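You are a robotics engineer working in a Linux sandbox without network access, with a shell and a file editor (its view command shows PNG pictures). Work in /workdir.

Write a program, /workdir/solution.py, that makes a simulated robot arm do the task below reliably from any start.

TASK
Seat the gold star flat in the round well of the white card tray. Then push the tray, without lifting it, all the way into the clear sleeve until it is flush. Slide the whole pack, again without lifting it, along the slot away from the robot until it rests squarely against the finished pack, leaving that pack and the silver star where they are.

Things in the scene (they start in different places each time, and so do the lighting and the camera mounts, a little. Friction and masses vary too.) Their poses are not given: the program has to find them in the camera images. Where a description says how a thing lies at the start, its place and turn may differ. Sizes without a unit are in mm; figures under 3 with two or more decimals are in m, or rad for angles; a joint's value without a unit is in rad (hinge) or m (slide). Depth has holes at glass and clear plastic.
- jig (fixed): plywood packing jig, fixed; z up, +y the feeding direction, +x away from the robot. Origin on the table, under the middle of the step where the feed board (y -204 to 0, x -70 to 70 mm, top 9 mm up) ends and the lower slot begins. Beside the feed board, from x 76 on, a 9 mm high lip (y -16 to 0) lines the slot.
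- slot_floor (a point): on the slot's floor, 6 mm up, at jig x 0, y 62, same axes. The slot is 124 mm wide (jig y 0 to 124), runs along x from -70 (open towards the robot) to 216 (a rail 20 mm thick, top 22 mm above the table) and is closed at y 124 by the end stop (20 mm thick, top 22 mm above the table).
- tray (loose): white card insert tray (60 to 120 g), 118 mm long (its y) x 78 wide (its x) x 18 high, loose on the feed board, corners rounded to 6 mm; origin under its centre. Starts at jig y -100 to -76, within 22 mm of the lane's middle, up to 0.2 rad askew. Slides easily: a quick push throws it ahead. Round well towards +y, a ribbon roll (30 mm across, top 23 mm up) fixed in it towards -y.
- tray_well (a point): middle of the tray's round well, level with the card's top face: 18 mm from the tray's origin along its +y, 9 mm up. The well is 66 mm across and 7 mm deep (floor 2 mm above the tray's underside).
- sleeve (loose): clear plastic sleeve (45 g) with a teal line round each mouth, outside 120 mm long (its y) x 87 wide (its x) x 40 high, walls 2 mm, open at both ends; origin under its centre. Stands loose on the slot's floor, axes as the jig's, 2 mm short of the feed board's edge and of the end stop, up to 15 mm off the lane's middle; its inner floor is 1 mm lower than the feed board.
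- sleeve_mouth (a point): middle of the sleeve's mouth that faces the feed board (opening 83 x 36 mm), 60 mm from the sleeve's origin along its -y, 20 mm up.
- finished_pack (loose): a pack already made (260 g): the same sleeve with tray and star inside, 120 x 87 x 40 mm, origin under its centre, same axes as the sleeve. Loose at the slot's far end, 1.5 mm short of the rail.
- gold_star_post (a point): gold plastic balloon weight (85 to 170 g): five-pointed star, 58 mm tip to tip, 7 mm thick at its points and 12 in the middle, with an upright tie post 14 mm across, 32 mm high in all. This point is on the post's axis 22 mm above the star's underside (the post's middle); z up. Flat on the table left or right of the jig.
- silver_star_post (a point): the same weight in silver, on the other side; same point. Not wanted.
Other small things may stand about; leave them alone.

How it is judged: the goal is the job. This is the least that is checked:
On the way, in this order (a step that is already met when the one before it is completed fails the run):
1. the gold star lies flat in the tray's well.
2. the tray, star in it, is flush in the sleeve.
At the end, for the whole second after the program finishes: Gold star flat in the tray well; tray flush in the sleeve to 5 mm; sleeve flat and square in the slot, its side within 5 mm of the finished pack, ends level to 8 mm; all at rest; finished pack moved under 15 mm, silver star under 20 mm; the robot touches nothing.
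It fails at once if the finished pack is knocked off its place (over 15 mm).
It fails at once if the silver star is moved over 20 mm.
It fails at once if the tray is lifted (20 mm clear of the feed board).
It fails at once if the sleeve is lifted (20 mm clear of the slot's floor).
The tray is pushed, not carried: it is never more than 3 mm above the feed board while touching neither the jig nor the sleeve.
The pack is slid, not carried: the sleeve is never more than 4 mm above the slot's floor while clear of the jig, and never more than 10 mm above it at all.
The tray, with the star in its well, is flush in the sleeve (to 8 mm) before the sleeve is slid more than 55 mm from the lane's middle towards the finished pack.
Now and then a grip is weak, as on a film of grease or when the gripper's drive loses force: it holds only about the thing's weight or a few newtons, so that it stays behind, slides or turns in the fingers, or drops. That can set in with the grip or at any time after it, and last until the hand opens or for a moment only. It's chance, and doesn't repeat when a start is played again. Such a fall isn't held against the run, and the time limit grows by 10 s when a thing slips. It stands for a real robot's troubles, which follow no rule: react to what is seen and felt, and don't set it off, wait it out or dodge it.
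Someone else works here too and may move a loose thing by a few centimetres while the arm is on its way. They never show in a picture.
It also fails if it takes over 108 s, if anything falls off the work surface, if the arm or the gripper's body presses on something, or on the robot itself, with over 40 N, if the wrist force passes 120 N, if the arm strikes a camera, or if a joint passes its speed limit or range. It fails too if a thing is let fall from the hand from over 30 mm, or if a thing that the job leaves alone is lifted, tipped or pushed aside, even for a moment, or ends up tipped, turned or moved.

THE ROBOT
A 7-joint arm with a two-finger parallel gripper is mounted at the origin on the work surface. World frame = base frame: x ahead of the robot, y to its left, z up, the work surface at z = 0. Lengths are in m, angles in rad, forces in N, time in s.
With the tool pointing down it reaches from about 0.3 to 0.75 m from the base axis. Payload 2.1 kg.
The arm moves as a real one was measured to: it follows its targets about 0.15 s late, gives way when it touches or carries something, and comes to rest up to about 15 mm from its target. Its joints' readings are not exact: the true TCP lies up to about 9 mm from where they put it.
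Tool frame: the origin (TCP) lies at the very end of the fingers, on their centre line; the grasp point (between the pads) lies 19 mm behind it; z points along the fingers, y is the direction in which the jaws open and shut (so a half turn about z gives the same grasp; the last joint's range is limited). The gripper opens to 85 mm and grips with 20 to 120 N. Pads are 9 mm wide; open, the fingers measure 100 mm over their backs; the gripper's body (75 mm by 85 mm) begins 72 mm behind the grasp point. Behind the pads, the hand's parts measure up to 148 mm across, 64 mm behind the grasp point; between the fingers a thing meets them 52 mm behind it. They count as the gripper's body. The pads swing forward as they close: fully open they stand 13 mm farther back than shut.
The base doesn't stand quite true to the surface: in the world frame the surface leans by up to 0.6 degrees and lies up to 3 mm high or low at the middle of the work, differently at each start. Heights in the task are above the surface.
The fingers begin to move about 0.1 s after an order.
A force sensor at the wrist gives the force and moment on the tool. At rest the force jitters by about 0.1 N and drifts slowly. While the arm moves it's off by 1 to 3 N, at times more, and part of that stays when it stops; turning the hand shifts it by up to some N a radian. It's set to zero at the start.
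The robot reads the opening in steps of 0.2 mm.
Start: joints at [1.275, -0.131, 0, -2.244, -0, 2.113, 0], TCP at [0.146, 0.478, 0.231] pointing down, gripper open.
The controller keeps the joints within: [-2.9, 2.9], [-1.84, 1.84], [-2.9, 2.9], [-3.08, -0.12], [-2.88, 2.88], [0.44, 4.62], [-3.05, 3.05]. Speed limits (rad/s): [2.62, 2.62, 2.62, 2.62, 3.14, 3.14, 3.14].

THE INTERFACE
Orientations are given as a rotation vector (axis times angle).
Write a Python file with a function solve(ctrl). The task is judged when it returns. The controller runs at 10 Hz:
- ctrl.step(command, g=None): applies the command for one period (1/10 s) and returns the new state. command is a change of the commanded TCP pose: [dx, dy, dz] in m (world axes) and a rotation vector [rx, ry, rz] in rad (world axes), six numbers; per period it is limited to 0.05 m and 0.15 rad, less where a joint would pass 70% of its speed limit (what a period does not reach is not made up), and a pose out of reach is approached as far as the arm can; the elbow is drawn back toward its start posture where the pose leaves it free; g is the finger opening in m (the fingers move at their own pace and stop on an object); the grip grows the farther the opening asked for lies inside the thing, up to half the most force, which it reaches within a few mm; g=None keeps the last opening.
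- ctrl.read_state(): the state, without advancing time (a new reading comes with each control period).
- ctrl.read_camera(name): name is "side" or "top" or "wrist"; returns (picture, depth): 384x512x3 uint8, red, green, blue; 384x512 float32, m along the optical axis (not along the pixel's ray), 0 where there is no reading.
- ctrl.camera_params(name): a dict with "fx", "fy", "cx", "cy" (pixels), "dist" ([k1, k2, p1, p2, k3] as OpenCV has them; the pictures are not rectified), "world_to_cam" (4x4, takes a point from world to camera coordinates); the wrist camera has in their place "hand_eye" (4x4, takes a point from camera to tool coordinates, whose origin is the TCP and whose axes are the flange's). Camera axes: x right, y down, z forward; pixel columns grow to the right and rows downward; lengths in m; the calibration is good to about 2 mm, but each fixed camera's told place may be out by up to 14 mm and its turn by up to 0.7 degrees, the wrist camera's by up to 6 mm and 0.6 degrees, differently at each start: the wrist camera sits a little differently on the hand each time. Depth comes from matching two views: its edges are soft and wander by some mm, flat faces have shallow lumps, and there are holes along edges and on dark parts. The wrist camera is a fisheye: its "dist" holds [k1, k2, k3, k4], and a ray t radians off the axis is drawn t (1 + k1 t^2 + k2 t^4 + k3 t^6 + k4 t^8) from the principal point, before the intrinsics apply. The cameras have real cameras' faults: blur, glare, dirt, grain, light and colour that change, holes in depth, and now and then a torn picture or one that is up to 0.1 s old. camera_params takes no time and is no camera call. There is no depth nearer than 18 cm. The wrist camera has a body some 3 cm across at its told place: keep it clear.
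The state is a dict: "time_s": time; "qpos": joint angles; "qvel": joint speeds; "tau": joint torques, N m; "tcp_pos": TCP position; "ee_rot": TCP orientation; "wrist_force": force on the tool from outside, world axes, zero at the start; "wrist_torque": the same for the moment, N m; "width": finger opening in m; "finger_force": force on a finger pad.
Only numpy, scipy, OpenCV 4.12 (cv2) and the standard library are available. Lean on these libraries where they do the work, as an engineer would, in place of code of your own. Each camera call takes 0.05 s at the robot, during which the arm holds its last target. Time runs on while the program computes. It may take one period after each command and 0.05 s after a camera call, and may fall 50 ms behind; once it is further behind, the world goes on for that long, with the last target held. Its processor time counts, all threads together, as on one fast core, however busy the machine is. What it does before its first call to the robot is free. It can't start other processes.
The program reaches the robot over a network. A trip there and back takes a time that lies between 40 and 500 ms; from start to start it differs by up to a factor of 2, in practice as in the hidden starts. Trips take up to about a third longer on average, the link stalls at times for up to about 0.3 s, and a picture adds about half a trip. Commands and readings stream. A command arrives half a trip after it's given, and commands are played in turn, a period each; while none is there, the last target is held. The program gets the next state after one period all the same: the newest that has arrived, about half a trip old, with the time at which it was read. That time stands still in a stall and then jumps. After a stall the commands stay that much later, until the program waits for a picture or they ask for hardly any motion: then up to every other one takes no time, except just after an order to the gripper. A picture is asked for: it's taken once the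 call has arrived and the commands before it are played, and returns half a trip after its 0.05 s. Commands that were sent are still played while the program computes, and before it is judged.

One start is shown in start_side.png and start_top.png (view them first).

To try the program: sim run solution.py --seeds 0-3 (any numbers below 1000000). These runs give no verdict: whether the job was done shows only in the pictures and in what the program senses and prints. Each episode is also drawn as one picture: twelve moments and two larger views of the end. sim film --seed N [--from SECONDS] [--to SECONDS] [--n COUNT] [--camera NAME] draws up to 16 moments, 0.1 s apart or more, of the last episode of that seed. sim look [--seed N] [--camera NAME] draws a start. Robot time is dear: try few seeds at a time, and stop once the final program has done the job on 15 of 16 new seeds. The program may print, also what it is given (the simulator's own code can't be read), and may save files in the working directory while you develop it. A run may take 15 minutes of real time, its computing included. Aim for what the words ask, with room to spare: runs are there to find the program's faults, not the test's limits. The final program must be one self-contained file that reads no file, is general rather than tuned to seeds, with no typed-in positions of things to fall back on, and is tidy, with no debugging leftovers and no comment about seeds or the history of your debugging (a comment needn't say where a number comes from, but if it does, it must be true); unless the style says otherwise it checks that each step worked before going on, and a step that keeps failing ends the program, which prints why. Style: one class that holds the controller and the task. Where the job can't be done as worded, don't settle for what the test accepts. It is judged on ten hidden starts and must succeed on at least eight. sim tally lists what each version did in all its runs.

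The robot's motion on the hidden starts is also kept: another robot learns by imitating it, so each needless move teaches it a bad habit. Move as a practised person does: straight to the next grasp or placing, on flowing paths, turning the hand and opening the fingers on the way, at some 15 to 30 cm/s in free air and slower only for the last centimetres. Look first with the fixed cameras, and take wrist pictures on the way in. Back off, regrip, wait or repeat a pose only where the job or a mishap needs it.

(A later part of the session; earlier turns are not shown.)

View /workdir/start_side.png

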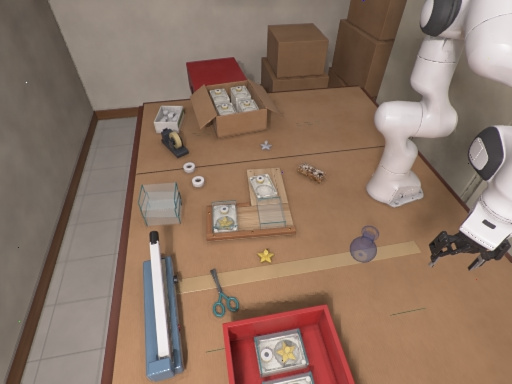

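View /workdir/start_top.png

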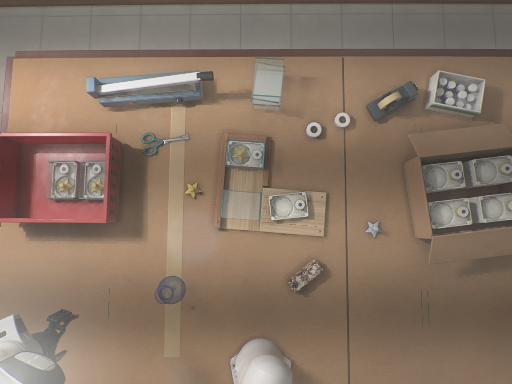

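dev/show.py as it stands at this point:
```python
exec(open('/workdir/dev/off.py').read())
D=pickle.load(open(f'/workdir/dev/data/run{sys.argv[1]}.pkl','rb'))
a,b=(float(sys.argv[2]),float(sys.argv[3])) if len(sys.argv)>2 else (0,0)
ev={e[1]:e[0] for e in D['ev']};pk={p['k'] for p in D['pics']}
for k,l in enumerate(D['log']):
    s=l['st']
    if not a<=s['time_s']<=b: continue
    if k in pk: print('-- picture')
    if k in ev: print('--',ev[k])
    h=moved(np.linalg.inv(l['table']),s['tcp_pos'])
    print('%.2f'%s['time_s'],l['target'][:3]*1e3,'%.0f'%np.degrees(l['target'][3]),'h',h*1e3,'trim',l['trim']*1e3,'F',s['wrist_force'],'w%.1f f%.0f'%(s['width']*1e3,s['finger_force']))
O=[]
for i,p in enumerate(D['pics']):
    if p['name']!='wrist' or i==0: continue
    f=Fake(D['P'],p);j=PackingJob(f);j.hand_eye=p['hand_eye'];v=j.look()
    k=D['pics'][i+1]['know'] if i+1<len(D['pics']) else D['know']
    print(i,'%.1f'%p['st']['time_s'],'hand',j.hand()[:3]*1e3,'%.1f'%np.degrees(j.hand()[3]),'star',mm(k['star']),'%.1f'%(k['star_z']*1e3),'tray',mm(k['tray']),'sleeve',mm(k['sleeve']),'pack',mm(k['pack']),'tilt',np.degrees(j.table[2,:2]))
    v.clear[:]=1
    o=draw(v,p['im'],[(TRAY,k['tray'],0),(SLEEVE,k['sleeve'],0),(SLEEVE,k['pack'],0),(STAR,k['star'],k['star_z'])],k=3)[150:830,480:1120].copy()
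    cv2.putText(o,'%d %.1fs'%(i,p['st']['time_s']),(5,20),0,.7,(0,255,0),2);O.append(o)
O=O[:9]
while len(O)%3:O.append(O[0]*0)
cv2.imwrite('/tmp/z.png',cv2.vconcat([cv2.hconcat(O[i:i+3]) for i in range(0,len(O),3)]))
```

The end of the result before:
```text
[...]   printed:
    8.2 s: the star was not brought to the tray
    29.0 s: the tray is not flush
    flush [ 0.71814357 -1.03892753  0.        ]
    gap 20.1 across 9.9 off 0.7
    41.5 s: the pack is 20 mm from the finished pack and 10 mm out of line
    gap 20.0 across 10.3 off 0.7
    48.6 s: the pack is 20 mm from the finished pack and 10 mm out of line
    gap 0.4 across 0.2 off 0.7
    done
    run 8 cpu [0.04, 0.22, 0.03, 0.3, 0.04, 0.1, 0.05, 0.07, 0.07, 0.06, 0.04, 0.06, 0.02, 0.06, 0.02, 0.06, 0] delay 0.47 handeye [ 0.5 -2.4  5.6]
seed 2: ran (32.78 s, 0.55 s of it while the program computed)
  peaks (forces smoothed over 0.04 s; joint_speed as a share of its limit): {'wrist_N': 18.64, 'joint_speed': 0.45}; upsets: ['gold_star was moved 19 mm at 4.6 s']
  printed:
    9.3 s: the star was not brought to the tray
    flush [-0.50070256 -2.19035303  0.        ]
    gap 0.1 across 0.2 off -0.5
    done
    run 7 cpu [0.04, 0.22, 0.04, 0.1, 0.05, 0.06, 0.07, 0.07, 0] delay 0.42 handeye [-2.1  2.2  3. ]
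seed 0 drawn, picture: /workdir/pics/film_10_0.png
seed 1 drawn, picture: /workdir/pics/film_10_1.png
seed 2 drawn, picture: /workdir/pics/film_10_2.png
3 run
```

```bash
cd /workdir; python3 dev/show.py 7 3 11 | grep -v "hand \[" | awk 'NR%2==0 || /--/' ; python3 dev/show.py 7 100 101; cp /tmp/z.png /tmp/z2.png;  python3 dev/show.py 8 6 8.3;  python3 dev/show.py 8 26 41| grep -v "hand \[" | awk 'NR%2==0 || /--/' 
```

View /tmp/z.png

```text
3.09 [380.5   1.7 189.1] 20 h [325.7 106.9 197.5] trim [-0.2 -0.1  0.5] F [ 0.5  0.2 -0. ] w42.0 f0
3.33 [405.2 -48.4 185.5] 15 h [347.7  50.9 196.5] trim [-0.2 -0.1  0.5] F [-0.  -0.8  0.1] w42.0 f0
3.51 [429.9 -98.5 181.9] 9 h [373.4   8.8 194.3] trim [-0.2 -0.1  0.5] F [0.2 0.  0.7] w42.0 f0
3.73 [ 454.7 -148.6  178.3] 4 h [403.  -49.3 188.1] trim [-0.2 -0.1  0.5] F [-0.4 -0.7  0.4] w42.0 f0
3.92 [ 479.4 -198.7  174.7] -2 h [ 426.4 -101.1  184.4] trim [-0.2 -0.1  0.5] F [0.1 0.2 0.5] w42.0 f0
4.11 [ 503.5 -247.6  167.5] -7 h [ 446.9 -143.1  182.3] trim [-0.2 -0.1  0.5] F [-0.5 -0.4  0.2] w42.0 f0
4.32 [ 524.6 -290.3  143.7] -12 h [ 472.5 -194.2  179.4] trim [-0.2 -0.1  0.5] F [ 0.  -0.2  0.3] w42.0 f0
4.53 [ 543.  -327.8  109.3] -16 h [ 498.7 -247.3  172.3] trim [-0.2 -0.1  0.5] F [-1.2 -0.4  1.3] w42.0 f0
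4.73 [ 554.  -350.    88.2] -18 h [ 519.1 -292.1  148.8] trim [-0.2 -0.1  0.5] F [ 0.6 -0.7  1.6] w42.0 f0
4.91 [ 555.7 -353.4   85. ] -19 h [ 533.1 -321.7  116.5] trim [-0.2 -0.1  0.5] F [-0.3 -0.9 -0.6] w42.0 f0
5.12 [ 555.7 -353.4   85. ] -19 h [ 547.6 -349.8   85. ] trim [-0.2 -0.1  0.5] F [ 0.1 -1.7 -1.4] w42.0 f0
-- picture
5.67 [ 557.2 -351.3   80.3] -18 h [ 558.2 -352.9   78.7] trim [-0.2 -0.1  0.5] F [-0.5 -0.3  0.1] w42.0 f0
5.84 [ 560.6 -357.4   66.6] -12 h [ 558.4 -352.9   79. ] trim [-0.8  0.9  1.8] F [-0.4 -0.3  0.3] w42.0 f0
6.08 [ 564.9 -365.2   46.9] -3 h [ 558.1 -352.3   77.6] trim [-1.1  1.1  1.8] F [-0.6 -0.1  0.4] w42.0 f0
6.27 [ 565.8 -366.7   37.2] -2 h [ 558.  -353.7   69.5] trim [-1.   0.8  1.7] F [-0.2 -1.   0.2] w42.0 f0
6.46 [ 565.8 -366.7   30.2] -2 h [ 558.1 -360.    53.1] trim [-1.   0.8  1.7] F [-0.4 -0.   0.2] w42.0 f0
6.67 [ 565.8 -366.7   23.2] -2 h [ 561.3 -364.6   36.8] trim [0.5 0.1 2.1] F [-0.1 -0.6 -0.7] w42.0 f0
6.87 [ 565.8 -366.7   20. ] -2 h [ 562.2 -364.1   31.6] trim [ 1.8 -0.7  1.9] F [ 0.1 -0.2  0.5] w42.0 f0
7.08 [ 565.8 -366.7   20. ] -2 h [ 562.8 -364.    25.9] trim [ 2.1 -1.3  1.7] F [-0.3 -0.3 -0. ] w42.0 f0
7.28 [ 565.8 -366.7   20. ] -2 h [ 564.8 -365.    20.8] trim [ 2.3 -1.8  1.7] F [-0.4 -0.5  0.3] w42.0 f0
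7.47 [ 565.8 -366.7   16.4] -2 h [ 566.3 -366.4   21. ] trim [ 2.3 -1.9  1.5] F [-0.3 -0.1  0.1] w42.0 f0
7.67 [ 565.8 -366.7   16. ] -2 h [ 566.7 -367.    21.2] trim [ 1.9 -1.7  1.1] F [-0.3 -0.3  0.1] w42.0 f0
7.88 [ 565.8 -366.7   16. ] -2 h [ 566.2 -366.8   18.3] trim [ 1.7 -1.6  0.9] F [-0.4 -0.4 -0. ] w42.0 f0
8.07 [ 565.8 -366.7   16. ] -2 h [ 566.2 -366.9   16.6] trim [ 1.7 -1.6  0.9] F [-0.2 -0.3  0.2] w40.7 f0
8.28 [ 565.8 -366.7   16. ] -2 h [ 566.2 -367.1   16.4] trim [ 1.7 -1.6  0.9] F [-2.2  2.2  6.9] w11.5 f36
-- place_star
8.35 [ 565.8 -366.7   17.3] -2 h [ 566.5 -367.1   16.7] trim [ 1.7 -1.6  0.9] F [-0.1 -0.3  1.6] w10.2 f59
8.58 [ 565.8 -366.7   33.3] -2 h [ 566.5 -367.1   16.6] trim [ 1.4 -1.4  0.6] F [-0.5  0.2  2.2] w10.2 f59
8.73 [ 565.3 -365.9   63.1] -2 h [ 566.5 -367.1   16.6] trim [ 1.2 -1.3  0.5] F [ 0.1 -0.5  0.8] w10.2 f59
8.96 [ 558.6 -354.3   82. ] -8 h [ 567.9 -367.9   21.8] trim [ 1.  -1.2  0.8] F [-0.5 -0.2 -3.2] w10.2 f59
9.12 [ 567.9 -367.9   21.8] -8 h [ 569.8 -368.6   44.7] trim [0. 0. 0.] F [ 0.3 -1.2 -2.3] w10.2 f59
-- place_star
9.43 [ 567.9 -367.9   28.4] -8 h [ 566.  -359.8   76.5] trim [ -0.   -1.4 -12. ] F [-0.2  1.1  3.9] w10.2 f59
9.62 [ 567.9 -367.8   53.7] -8 h [ 559.  -361.7   23. ] trim [  0.6  -3.6 -12. ] F [-1.1 -0.6 -4.9] w10.2 f59
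9.88 [ 563.9 -361.    78.6] -11 h [ 566.4 -367.7   19.4] trim [ 3.  -3.7 -5.1] F [-0.1 -0.1 -2.1] w10.2 f65
10.02 [ 549.6 -336.5   85. ] -22 h [ 568.  -371.2   24. ] trim [ 2.2 -1.7 -1.2] F [-0.7 -0.1 -2.4] w10.2 f65
10.28 [ 531.8 -305.9   85. ] -35 h [ 573.8 -370.4   65.7] trim [ 1.6 -0.5 -1.9] F [ 0.5 -1.4 -0.5] w10.2 f65
10.45 [ 513.9 -275.2   85. ] -49 h [ 566.3 -352.4   81.6] trim [ 1.6 -0.5 -1.9] F [-0.1 -1.3 -0.4] w10.2 f65
10.68 [ 496.1 -244.6   85. ] -63 h [ 544.3 -309.3   76.3] trim [ 1.6 -0.5 -1.9] F [ 0.4  0.8 -2.5] w10.2 f65
10.88 [ 478.2 -213.9   85. ] -77 h [ 524.9 -279.2   75.7] trim [ 1.6 -0.5 -1.9] F [-0.8 -0.3 -1.2] w10.2 f65
2 5.6 hand [ 558.4 -352.8   78.7] -18.5 star [ 565.8 -366.7  -22.4] 0.0 tray [ 457.  -168.6   -3.4] sleeve [478.  -24.   -4.3] pack [645.5 -39.8  -4.3] tilt [0.6 0.2]
3 12.0 hand [ 457.1 -175.2   78.8] -93.0 star [ 456.9 -175.2   31.5] 62.4 tray [ 450.2 -173.4   -3.1] sleeve [478.  -24.   -4.3] pack [645.5 -39.8  -4.3] tilt [ 1.  -0.1]
4 15.3 hand [ 453.2 -155.8   26.9] -93.0 star [ 452.1 -155.1  -39.7] 11.0 tray [ 450.7 -173.3   -2.7] sleeve [478.  -24.   -4.3] pack [645.5 -39.8  -4.3] tilt [ 1. -0.]
5 17.7 hand [ 449.1 -209.3   23.9] -92.9 star [ 452.1 -155.1  -39.7] 11.0 tray [ 461.3 -126.7   -5.6] sleeve [470.7 -30.1  -5.6] pack [645.5 -39.8  -4.3] tilt [ 0.9 -0.1]
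6 20.3 hand [ 455.4 -161.8   22.9] -95.3 star [ 452.1 -155.1  -39.7] 11.0 tray [ 459.9 -127.8   -5.3] sleeve [469.  -29.1  -5.8] pack [645.5 -39.8  -4.3] tilt [0.8 0. ]
7 24.0 hand [465.3 -92.   14.7] -95.8 star [ 452.1 -155.1  -39.7] 11.0 tray [551.3 -34.6  -5.7] sleeve [551.8 -34.6  -5.7] pack [637.6 -45.5  -5.3] tilt [ 0.8 -0. ]
6.04 [ 584.6 -328.2   38.8] -15 h [ 570.5 -308.5   73.6] trim [-1.  -0.4  1.4] F [-0.7  0.4  0.9] w42.0 f0
6.14 [ 584.6 -328.2   35.3] -15 h [ 572.1 -314.3   64.8] trim [-1.  -0.4  1.4] F [-0.9  0.6  0.5] w42.0 f0
6.24 [ 584.6 -328.2   31.8] -15 h [ 575.  -320.4   53.8] trim [-1.  -0.4  1.4] F [-0.9  0.4  0.4] w42.0 f0
6.34 [ 584.6 -328.2   28.3] -15 h [ 578.4 -324.4   43.8] trim [-1.  -0.4  1.4] F [-1. -0. -1.] w42.0 f0
6.44 [ 584.6 -328.2   24.8] -15 h [ 580.3 -326.9   37.2] trim [ 0.3 -0.7  2.2] F [-0.2  0.2 -0.4] w42.0 f0
6.56 [ 584.6 -328.2   21.5] -15 h [ 580.8 -327.4   33.4] trim [ 1.1 -1.   2.1] F [-0.4  0.5 -0.1] w42.0 f0
6.65 [ 584.6 -328.2   21.5] -15 h [ 580.9 -327.    31.9] trim [ 1.6 -1.   2.1] F [-0.4  0.4  0.2] w42.0 f0
6.75 [ 584.6 -328.2   21.5] -15 h [ 581.  -326.8   29.9] trim [ 1.9 -1.2  2. ] F [-0.5  0.2  0.3] w42.0 f0
6.85 [ 584.6 -328.2   21.5] -15 h [ 581.5 -326.9   27.3] trim [ 2.1 -1.3  1.9] F [-0.7  0.6 -0.1] w42.0 f0
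6.93 [ 584.6 -328.2   21.5] -15 h [ 582.4 -327.1   24.8] trim [ 2.2 -1.5  1.8] F [-0.7  0.4 -0.1] w42.0 f0
7.03 [ 584.6 -328.2   21.5] -15 h [ 583.3 -327.3   22.8] trim [ 2.3 -1.6  1.9] F [-0.3  0.2 -0.3] w42.0 f0
7.12 [ 584.6 -328.2   18.7] -15 h [ 584.  -327.5   22.7] trim [ 2.2 -1.7  1.9] F [-0.8  0.4  0.2] w42.0 f0
7.26 [ 584.6 -328.2   16.9] -15 h [ 585.3 -328.4   23.4] trim [ 2.3 -1.7  1.6] F [-0.8  0.1  0. ] w42.0 f0
7.36 [ 584.6 -328.2   16.2] -15 h [ 585.7 -328.7   23.5] trim [ 2.  -1.5  1.1] F [-1.   0.1  0.2] w42.0 f0
7.39 [ 584.6 -328.2   16. ] -15 h [ 585.7 -328.7   23.4] trim [ 1.7 -1.4  0.8] F [-0.9 -0.   0.1] w42.0 f0
7.55 [ 584.6 -328.2   16. ] -15 h [ 585.2 -328.4   21.7] trim [ 1.6 -1.3  0.5] F [-1.   0.1  0.3] w42.0 f0
7.63 [ 584.6 -328.2   16. ] -15 h [ 584.9 -328.4   19.5] trim [ 1.6 -1.3  0.5] F [-0.6  0.2  0. ] w42.0 f0
7.73 [ 584.6 -328.2   16. ] -15 h [ 584.7 -328.5   16.8] trim [ 1.6 -1.3  0.5] F [-0.6  0.2  0.2] w42.0 f0
7.84 [ 584.6 -328.2   16. ] -15 h [ 584.6 -328.5   15.8] trim [ 1.6 -1.3  0.5] F [-0.6  0.4  0.4] w41.5 f0
7.96 [ 584.6 -328.2   16. ] -15 h [ 584.8 -328.6   15.5] trim [ 1.6 -1.3  0.5] F [-0.4  0.1  0.2] w24.8 f0
8.03 [ 584.6 -328.2   16. ] -15 h [ 584.8 -328.7   15.3] trim [ 1.6 -1.3  0.5] F [-0.9 -1.3  1.3] w14.8 f1
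8.15 [ 584.6 -328.2   16. ] -15 h [ 585.1 -328.8   15.6] trim [ 1.6 -1.3  0.5] F [-1.   0.8  3.1] w8.8 f58
-- place_star
8.24 [ 584.6 -328.2   17.3] -15 h [ 586.3 -329.3   16. ] trim [ 1.6 -1.3  0.5] F [ 1.6 -0.9  1.2] w5.1 f0
2 5.3 hand [ 568.2 -307.6   81.2] -5.7 star [ 584.6 -328.2   -4.1] 0.0 tray [518.1 -70.4   5. ] sleeve [505.   72.    8.6] pack [680.1  91.6   4.3] tilt [ 0.5 -0.5]
3 10.3 hand [ 583.1 -326.3  123.1] -14.3 star [ 552.3 -321.4    2. ] -0.2 tray [533.2 -92.3   5.2] sleeve [505.   72.    8.6] pack [680.1  91.6   4.3] tilt [ 0.1 -1. ]
4 12.2 hand [ 553.3 -325.2   82.3] -49.1 star [ 551.3 -322.3    2. ] -0.2 tray [533.2 -92.3   5.2] sleeve [505.   72.    8.6] pack [680.1  91.6   4.3] tilt [ 0.1 -0.9]
5 17.2 hand [534.6 -99.5  80.7] -85.1 star [533.8 -99.   19.8] 63.2 tray [532.9 -93.6   5.3] sleeve [505.   72.    8.6] pack [680.1  91.6   4.3] tilt [ 0.2 -0.6]
6 20.4 hand [534.2 -77.5  29.7] -84.6 star [531.5 -77.3  20.3] 11.0 tray [533.  -92.2   5. ] sleeve [505.   72.    8.6] pack [680.1  91.6   4.3] tilt [ 0.1 -0.5]
7 22.8 hand [ 536.7 -128.6   24. ] -85.2 star [531.5 -77.3  20.3] 11.0 tray [529.5 -44.8   6.6] sleeve [518.4  51.6   6.6] pack [680.1  91.6   4.3] tilt [ 0.1 -0.6]
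8 25.3 hand [533.5 -80.6  22.7] -83.2 star [531.5 -77.3  20.3] 11.0 tray [529.7 -45.9   7.1] sleeve [518.4  51.8   6.4] pack [680.1  91.6   4.3] tilt [ 0.1 -0.5]
9 29.0 hand [529.5 -13.8  16.5] -83.6 star [531.5 -77.3  20.3] 11.0 tray [522.8  48.7   6.4] sleeve [522.3  54.7   6.4] pack [695.5  72.4   6.5] tilt [ 0.  -0.5]
10 31.1 hand [530.8 -29.4  85.5] -83.4 star [531.5 -77.3  20.3] 11.0 tray [523.6  47.5   6.4] sleeve [522.5  54.2   6.4] pack [695.5  72.4   6.5] tilt [ 0.1 -0.5]
11 34.0 hand [532.9  -8.4  14.4] -83.6 star [531.5 -77.3  20.3] 11.0 tray [610.   64.7   6.5] sleeve [609.3  64.7   6.5] pack [695.6  72.3   6.4] tilt [ 0.1 -0.5]
13 43.9 hand [616.5   6.7  83.3] -82.9 star [531.5 -77.3  20.3] 11.0 tray [610.2  62.8   5.8] sleeve [609.5  62.7   5.8] pack [696.2  70.7   6.2] tilt [ 0.1 -0.4]
15 51.0 hand [616.2   3.6  83.5] -83.6 star [531.5 -77.3  20.3] 11.0 tray [610.2  62.8   5.9] sleeve [609.5  62.7   5.9] pack [696.5  70.9   6. ] tilt [ 0.1 -0.4]
26.16 [ 539.2 -121.6   26.6] -83 h [536.2 -93.9  33.6] trim [1.2 1.  2.1] F [-0.5  1.3  0. ] w38.0 f0
26.36 [ 538.5 -116.2   17.2] -83 h [ 535.2 -116.3   37.6] trim [1.2 1.  2.1] F [-0.7  0.3  0.5] w38.0 f0
26.55 [ 536.7 -102.    15.5] -83 h [ 535.8 -127.2   27.6] trim [2. 1. 1.] F [-0.9 -1.   0. ] w38.0 f0
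26.70 [534.7 -86.1  15.5] -83 h [ 535.8 -117.5   17.9] trim [3.4 1.  1.5] F [-1.1  0.7 -0.6] w38.0 f0
26.95 [532.7 -70.2  15.5] -83 h [ 539.2 -101.    15.9] trim [3.2 1.  1.7] F [-1.3 -2.2  2.8] w38.0 f2
27.14 [530.7 -54.4  15.5] -83 h [540.1 -93.1  16.1] trim [2.1 1.  1.4] F [-1.1 -5.   2.4] w38.0 f3
27.35 [528.8 -38.5  15.5] -83 h [539.2 -79.7  16.2] trim [1.1 1.  1.1] F [-1.  -5.1  2.8] w38.0 f3
27.55 [526.9 -23.8  15.5] -84 h [537.  -67.   16.4] trim [0.2 1.  1.1] F [-0.5 -8.7  3. ] w38.0 f5
27.73 [525.7 -13.9  15.5] -84 h [535.3 -54.5  16.9] trim [-0.5  1.   0.9] F [-0.2 -8.   2.3] w38.0 f4
27.93 [524.9  -6.8  15.5] -84 h [533.2 -37.6  16.8] trim [-1.2  1.   0.6] F [ 0.5 -7.4  3.3] w38.0 f4
28.12 [524.4  -1.6  15.5] -84 h [531.8 -26.6  16.7] trim [-2.3  1.   0.2] F [ 1.4 -7.1  3.2] w38.0 f4
28.34 [524.2  -0.3  15.5] -84 h [530.8 -19.8  16.7] trim [-3.2  1.   0. ] F [ 2.1 -7.5  2.9] w38.0 f4
28.53 [524.2  -0.3  15.5] -84 h [529.9 -15.3  16.6] trim [-3.5  1.  -0. ] F [ 2.2 -7.5  3.3] w38.0 f4
-- picture
29.13 [529.6 -14.5  16.5] -84 h [529.5 -13.8  16.5] trim [1.8 1.  1.3] F [ 3.  -7.   2.5] w38.0 f4
29.37 [530.4 -22.   17.5] -84 h [529.5 -13.8  16.5] trim [1.8 1.  1.3] F [ 3.  -6.9  2.4] w38.0 f4
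29.57 [531.4 -30.4  31.1] -84 h [530.5 -15.3  17.1] trim [1.8 1.  1.3] F [-0.3  0.3  0.4] w38.0 f0
29.77 [531.5 -31.7  59.9] -84 h [530.  -18.6  16.4] trim [1.4 1.  1. ] F [-1.1  1.2 -0.3] w38.0 f0
29.97 [531.5 -31.7  80.8] -84 h [533.5 -27.   25.7] trim [1.3 0.9 1.2] F [-0.2  0.8 -0.6] w38.0 f0
30.17 [531.5 -31.7  85. ] -84 h [536.1 -27.5  55.2] trim [1.3 0.9 1.2] F [-0.7  1.4 -0.2] w38.0 f0
30.36 [531.5 -31.7  85. ] -84 h [534.7 -28.7  82. ] trim [1.3 0.9 1.2] F [-0.   1.   1.2] w38.0 f0
30.57 [531.5 -31.7  85. ] -84 h [532.5 -30.2  87.1] trim [1.3 0.9 1.2] F [-0.2  0.9 -0. ] w38.0 f0
-- picture
-- push_tray
31.20 [531.5 -31.   84. ] -84 h [530.8 -29.4  85.5] trim [1.3 0.9 1.2] F [-0.4  1.1  0.1] w38.0 f0
31.38 [532.  -30.1  76.6] -84 h [530.8 -29.4  85.5] trim [1.6 0.9 0.7] F [-0.5  0.9  0.1] w38.0 f0
31.60 [532.3 -29.5  61.6] -84 h [530.5 -29.2  84.6] trim [1.8 0.9 0.5] F [-0.9  1.1  0.2] w38.0 f0
31.82 [532.3 -29.5  45.6] -84 h [530.1 -28.8  77.9] trim [2.2 0.9 0.6] F [-0.9  1.   1.1] w38.0 f0
32.02 [532.2 -29.5  29.8] -84 h [529.2 -30.4  62.9] trim [3.  0.9 0.5] F [-0.9  0.4  0.1] w38.0 f0
32.22 [532.  -27.5  18.2] -84 h [529.6 -30.3  46.2] trim [3.5 0.9 0.6] F [-1.   0.   0.2] w38.0 f0
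32.39 [531.3 -21.8  15.5] -84 h [529.7 -29.3  31.6] trim [3.9 0.9 0.7] F [-0.5  0.6 -0.3] w38.0 f0
32.62 [530.4 -14.8  15.5] -84 h [530.5 -25.   17.4] trim [4.6 0.9 0.5] F [-0.9  0.7 -0.1] w38.0 f0
32.81 [529.6  -7.9  15.5] -84 h [531.4 -22.3  14.2] trim [4.7 0.9 0.8] F [-1.8 -1.2  1.9] w38.0 f1
33.02 [528.8  -1.4  15.5] -84 h [532.5 -13.9  14.7] trim [4.1 0.9 1.3] F [-1.3 -0.1  0.3] w38.0 f1
33.21 [528.4   1.8  15.5] -84 h [533.3 -12.5  14.9] trim [3.1 0.9 1.2] F [-1.3 -4.8 -0.4] w38.0 f3
33.42 [528.4   2.   15.5] -84 h [533.3 -11.3  14.5] trim [2.3 0.9 1.1] F [-1.5 -7.  -0.2] w38.0 f4
-- picture
-- slide_pack
34.12 [533.   -9.   14.4] -84 h [532.9  -8.4  14.4] trim [1.3 0.9 1.2] F [-0.8 -6.9  0.7] w38.0 f4
34.25 [533.8 -16.5  15.4] -84 h [532.9  -8.4  14.4] trim [1.3 0.9 1.2] F [-0.7 -6.9  0.7] w38.0 f4
34.47 [534.8 -24.9  29. ] -84 h [532.9  -8.7  14.2] trim [1.3 0.9 1.2] F [-0.9  0.2  0.3] w58.8 f0
34.68 [532.3 -23.8  51.5] -81 h [534.4 -13.4  14.1] trim [1.1 0.8 1.3] F [-0.7  0.8 -0. ] w59.9 f0
34.92 [522.8 -14.9  58. ] -70 h [539.4 -22.8  28.2] trim [0.3 0.8 1.4] F [-0.6  0.  -0.1] w59.9 f0
35.11 [510.8  -3.7  58. ] -56 h [537.8 -18.9  51. ] trim [0.3 0.8 1.4] F [-0.1  1.2  1.1] w59.9 f0
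35.29 [498.8   7.5  58. ] -42 h [525.6 -13.3  58.6] trim [-0.8 -0.4  1.3] F [-0.5  0.2  0.2] w59.9 f0
35.52 [486.8  18.8  58. ] -28 h [511.   -1.8  55.8] trim [-1.1 -0.7  1.1] F [ 0.1 -0.1  0.6] w59.9 f0
35.72 [474.8  30.   58. ] -15 h [499.3   9.6  54.5] trim [-1.1 -0.7  1.1] F [-0.8  0.2  0.7] w59.9 f0
35.90 [463.3  40.8  57.4] -1 h [487.6  19.4  55. ] trim [-1.1 -0.7  1.1] F [-0.9  0.6  0.9] w59.9 f0
36.11 [457.   46.6  49.7] 6 h [475.   31.1  55.4] trim [-1.1 -0.7  1.1] F [-0.9 -0.6  0. ] w59.9 f0
36.32 [456.3  47.2  34.6] 6 h [463.   41.4  54.8] trim [-1.2 -0.8  1.8] F [-0.4 -0.2 -0.1] w59.9 f0
36.51 [457.   47.3  19.3] 6 h [455.2  46.7  49.2] trim [-1.3 -0.7  2.2] F [-0.7  0.1  0.2] w59.9 f0
36.71 [464.8  48.2  11.2] 6 h [452.   46.6  37.2] trim [ 0.2 -0.5  1.6] F [-0.5  0.   0.8] w59.9 f0
36.90 [480.   49.9  10.4] 6 h [452.1  46.2  22.3] trim [ 1.6 -0.3  1.8] F [-1.2 -0.4 -0. ] w59.9 f0
37.09 [495.9  51.8  10.4] 6 h [460.1  47.5  13.4] trim [2.1 0.  2.5] F [-1.1 -0.1 -0.1] w59.9 f0
37.30 [511.8  53.6  10.4] 6 h [477.7  50.1  12.6] trim [ 1.4 -0.3  1.5] F [-1.   0.  -0.7] w59.9 f0
37.51 [527.7  55.4  10.4] 6 h [494.4  51.9  12.9] trim [ 1.4 -0.4  1. ] F [-0.7 -0.  -0. ] w59.9 f0
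37.69 [542.7  57.1  10.4] 6 h [508.4  53.4  12.8] trim [ 1.4 -0.4  1. ] F [-1.7  0.1  0.6] w59.9 f1
37.91 [553.2  58.3  10.4] 6 h [525.2  54.9  12.8] trim [ 1.5 -0.4  0.5] F [-1.4  0.3  0.9] w59.9 f1
38.11 [559.1  58.9  10.4] 6 h [540.3  56.3  12.7] trim [ 1.5 -0.3 -0. ] F [-2.1 -0.1  1.5] w59.9 f1
38.31 [560.7  59.1  10.4] 6 h [551.4  57.4  12.2] trim [ 1.6 -0.1 -0.7] F [-1.7 -0.4  1.6] w59.9 f1
38.50 [560.7  59.1  10.4] 6 h [557.3  58.   11.3] trim [ 1.5  0.1 -0.9] F [-2.9  0.1  3.6] w60.1 f1
38.71 [560.7  59.1  10.4] 6 h [557.3  57.9  11.1] trim [ 1.8  0.3 -0.9] F [-3.6 -0.3  3.3] w60.1 f2
38.91 [560.7  59.1  10.4] 6 h [557.3  57.9  11.1] trim [ 3.1  0.6 -0.9] F [-4.1 -0.4  4.2] w60.1 f2
38.92 [560.7  59.1  10.4] 6 h [557.3  57.9  11.1] trim [ 4.   0.9 -0.9] F [-4.2 -0.4  4.1] w60.1 f2
39.31 [560.7  59.1  10.4] 6 h [557.8  57.9  11.1] trim [ 4.5  1.1 -0.9] F [-3.9 -0.5  3.4] w60.1 f2
39.52 [560.7  59.1  10.4] 6 h [558.2  58.   11.1] trim [ 5.2  1.5 -0.9] F [-4.3 -0.9  3.7] w60.1 f2
39.70 [560.7  59.1  10.4] 6 h [558.2  58.   11.1] trim [ 5.8  1.8 -0.9] F [-4.4 -0.8  3.8] w60.1 f2
39.85 [554.9  57.6  11.1] 6 h [558.2  58.   11.2] trim [1.3 0.9 1.2] F [-4.9 -1.   3.8] w60.1 f2
40.12 [543.8  56.4  15.1] 6 h [558.1  58.   11.2] trim [1.3 0.9 1.2] F [-5.5 -1.3  4. ] w60.1 f2
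40.28 [535.4  55.5  35.6] 6 h [557.9  57.9  11. ] trim [1.3 0.9 1.2] F [-1.7  0.4  1.6] w60.1 f1
40.52 [531.   55.1  65.5] 6 h [553.9  57.9   8.6] trim [0.9 0.9 1.5] F [-0.2  0.2 -0.4] w59.9 f0
40.70 [528.7  54.8  82.8] 6 h [545.8  57.8  14.9] trim [1.2 0.6 2.5] F [-0.8 -0.1 -1.1] w59.9 f0
40.91 [528.4  54.8  85. ] 6 h [541.4  57.   43.8] trim [1.  0.3 2. ] F [-0.6  0.2  0.6] w59.9 f0
```

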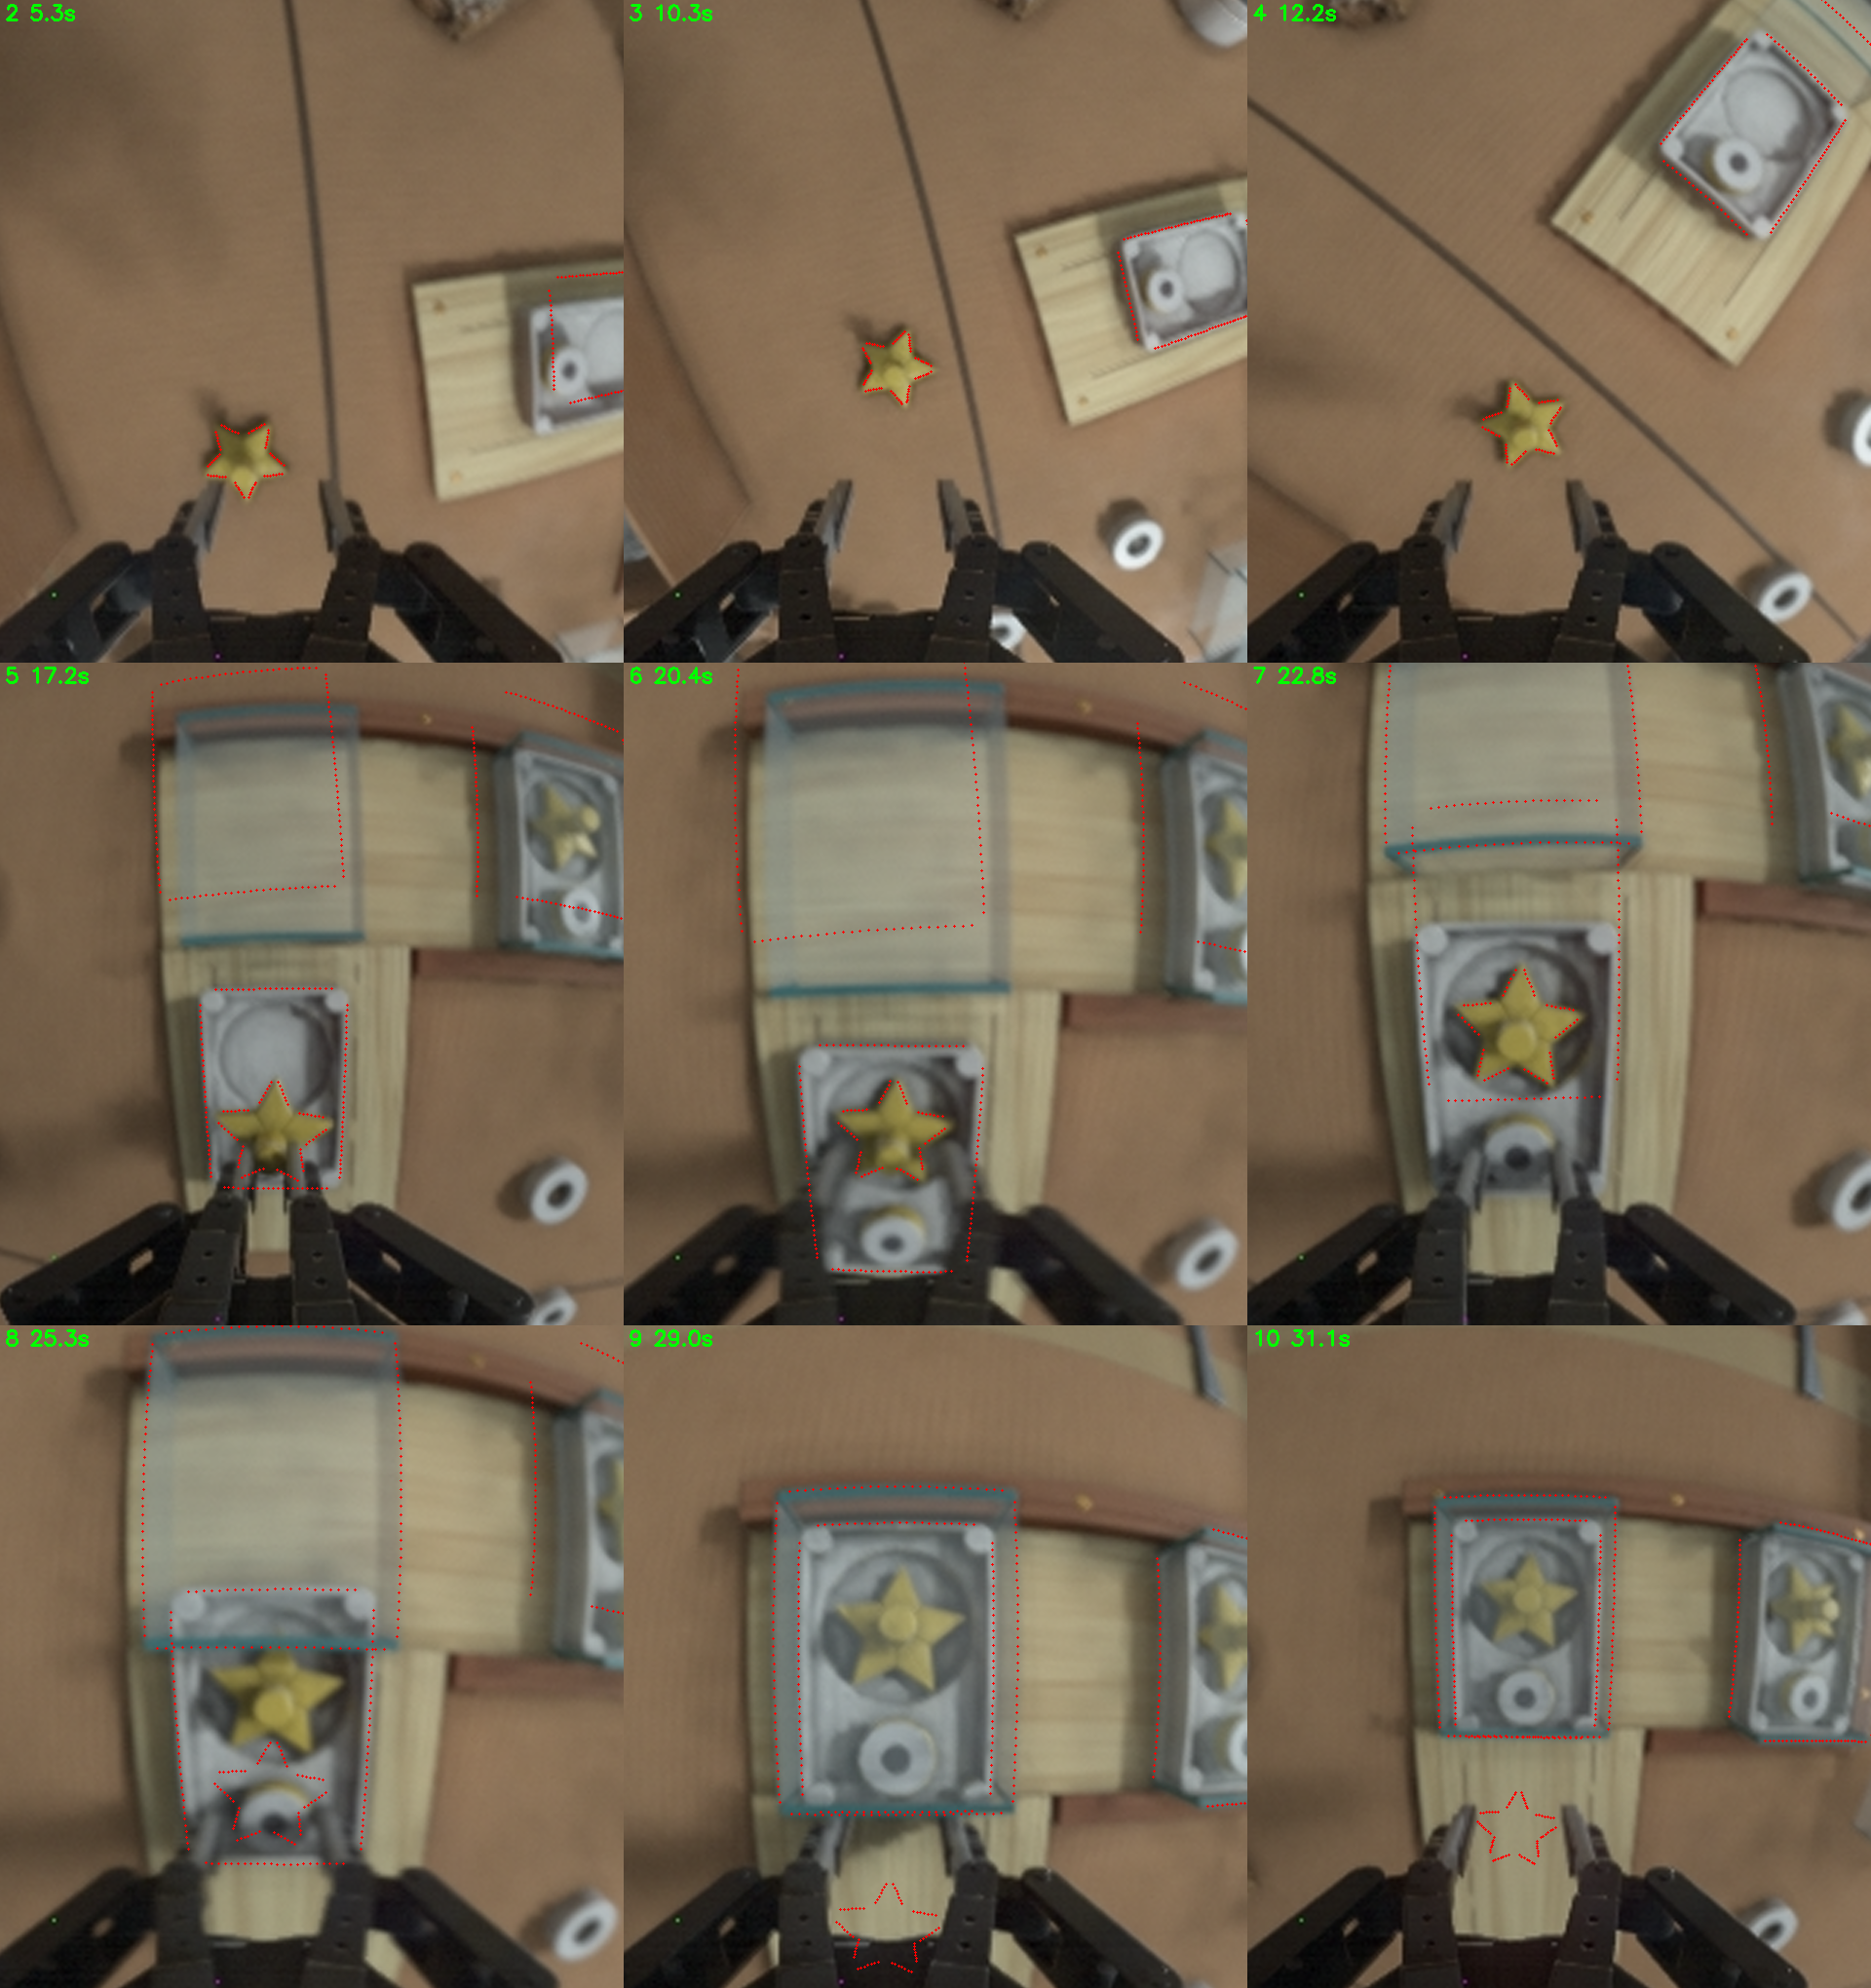

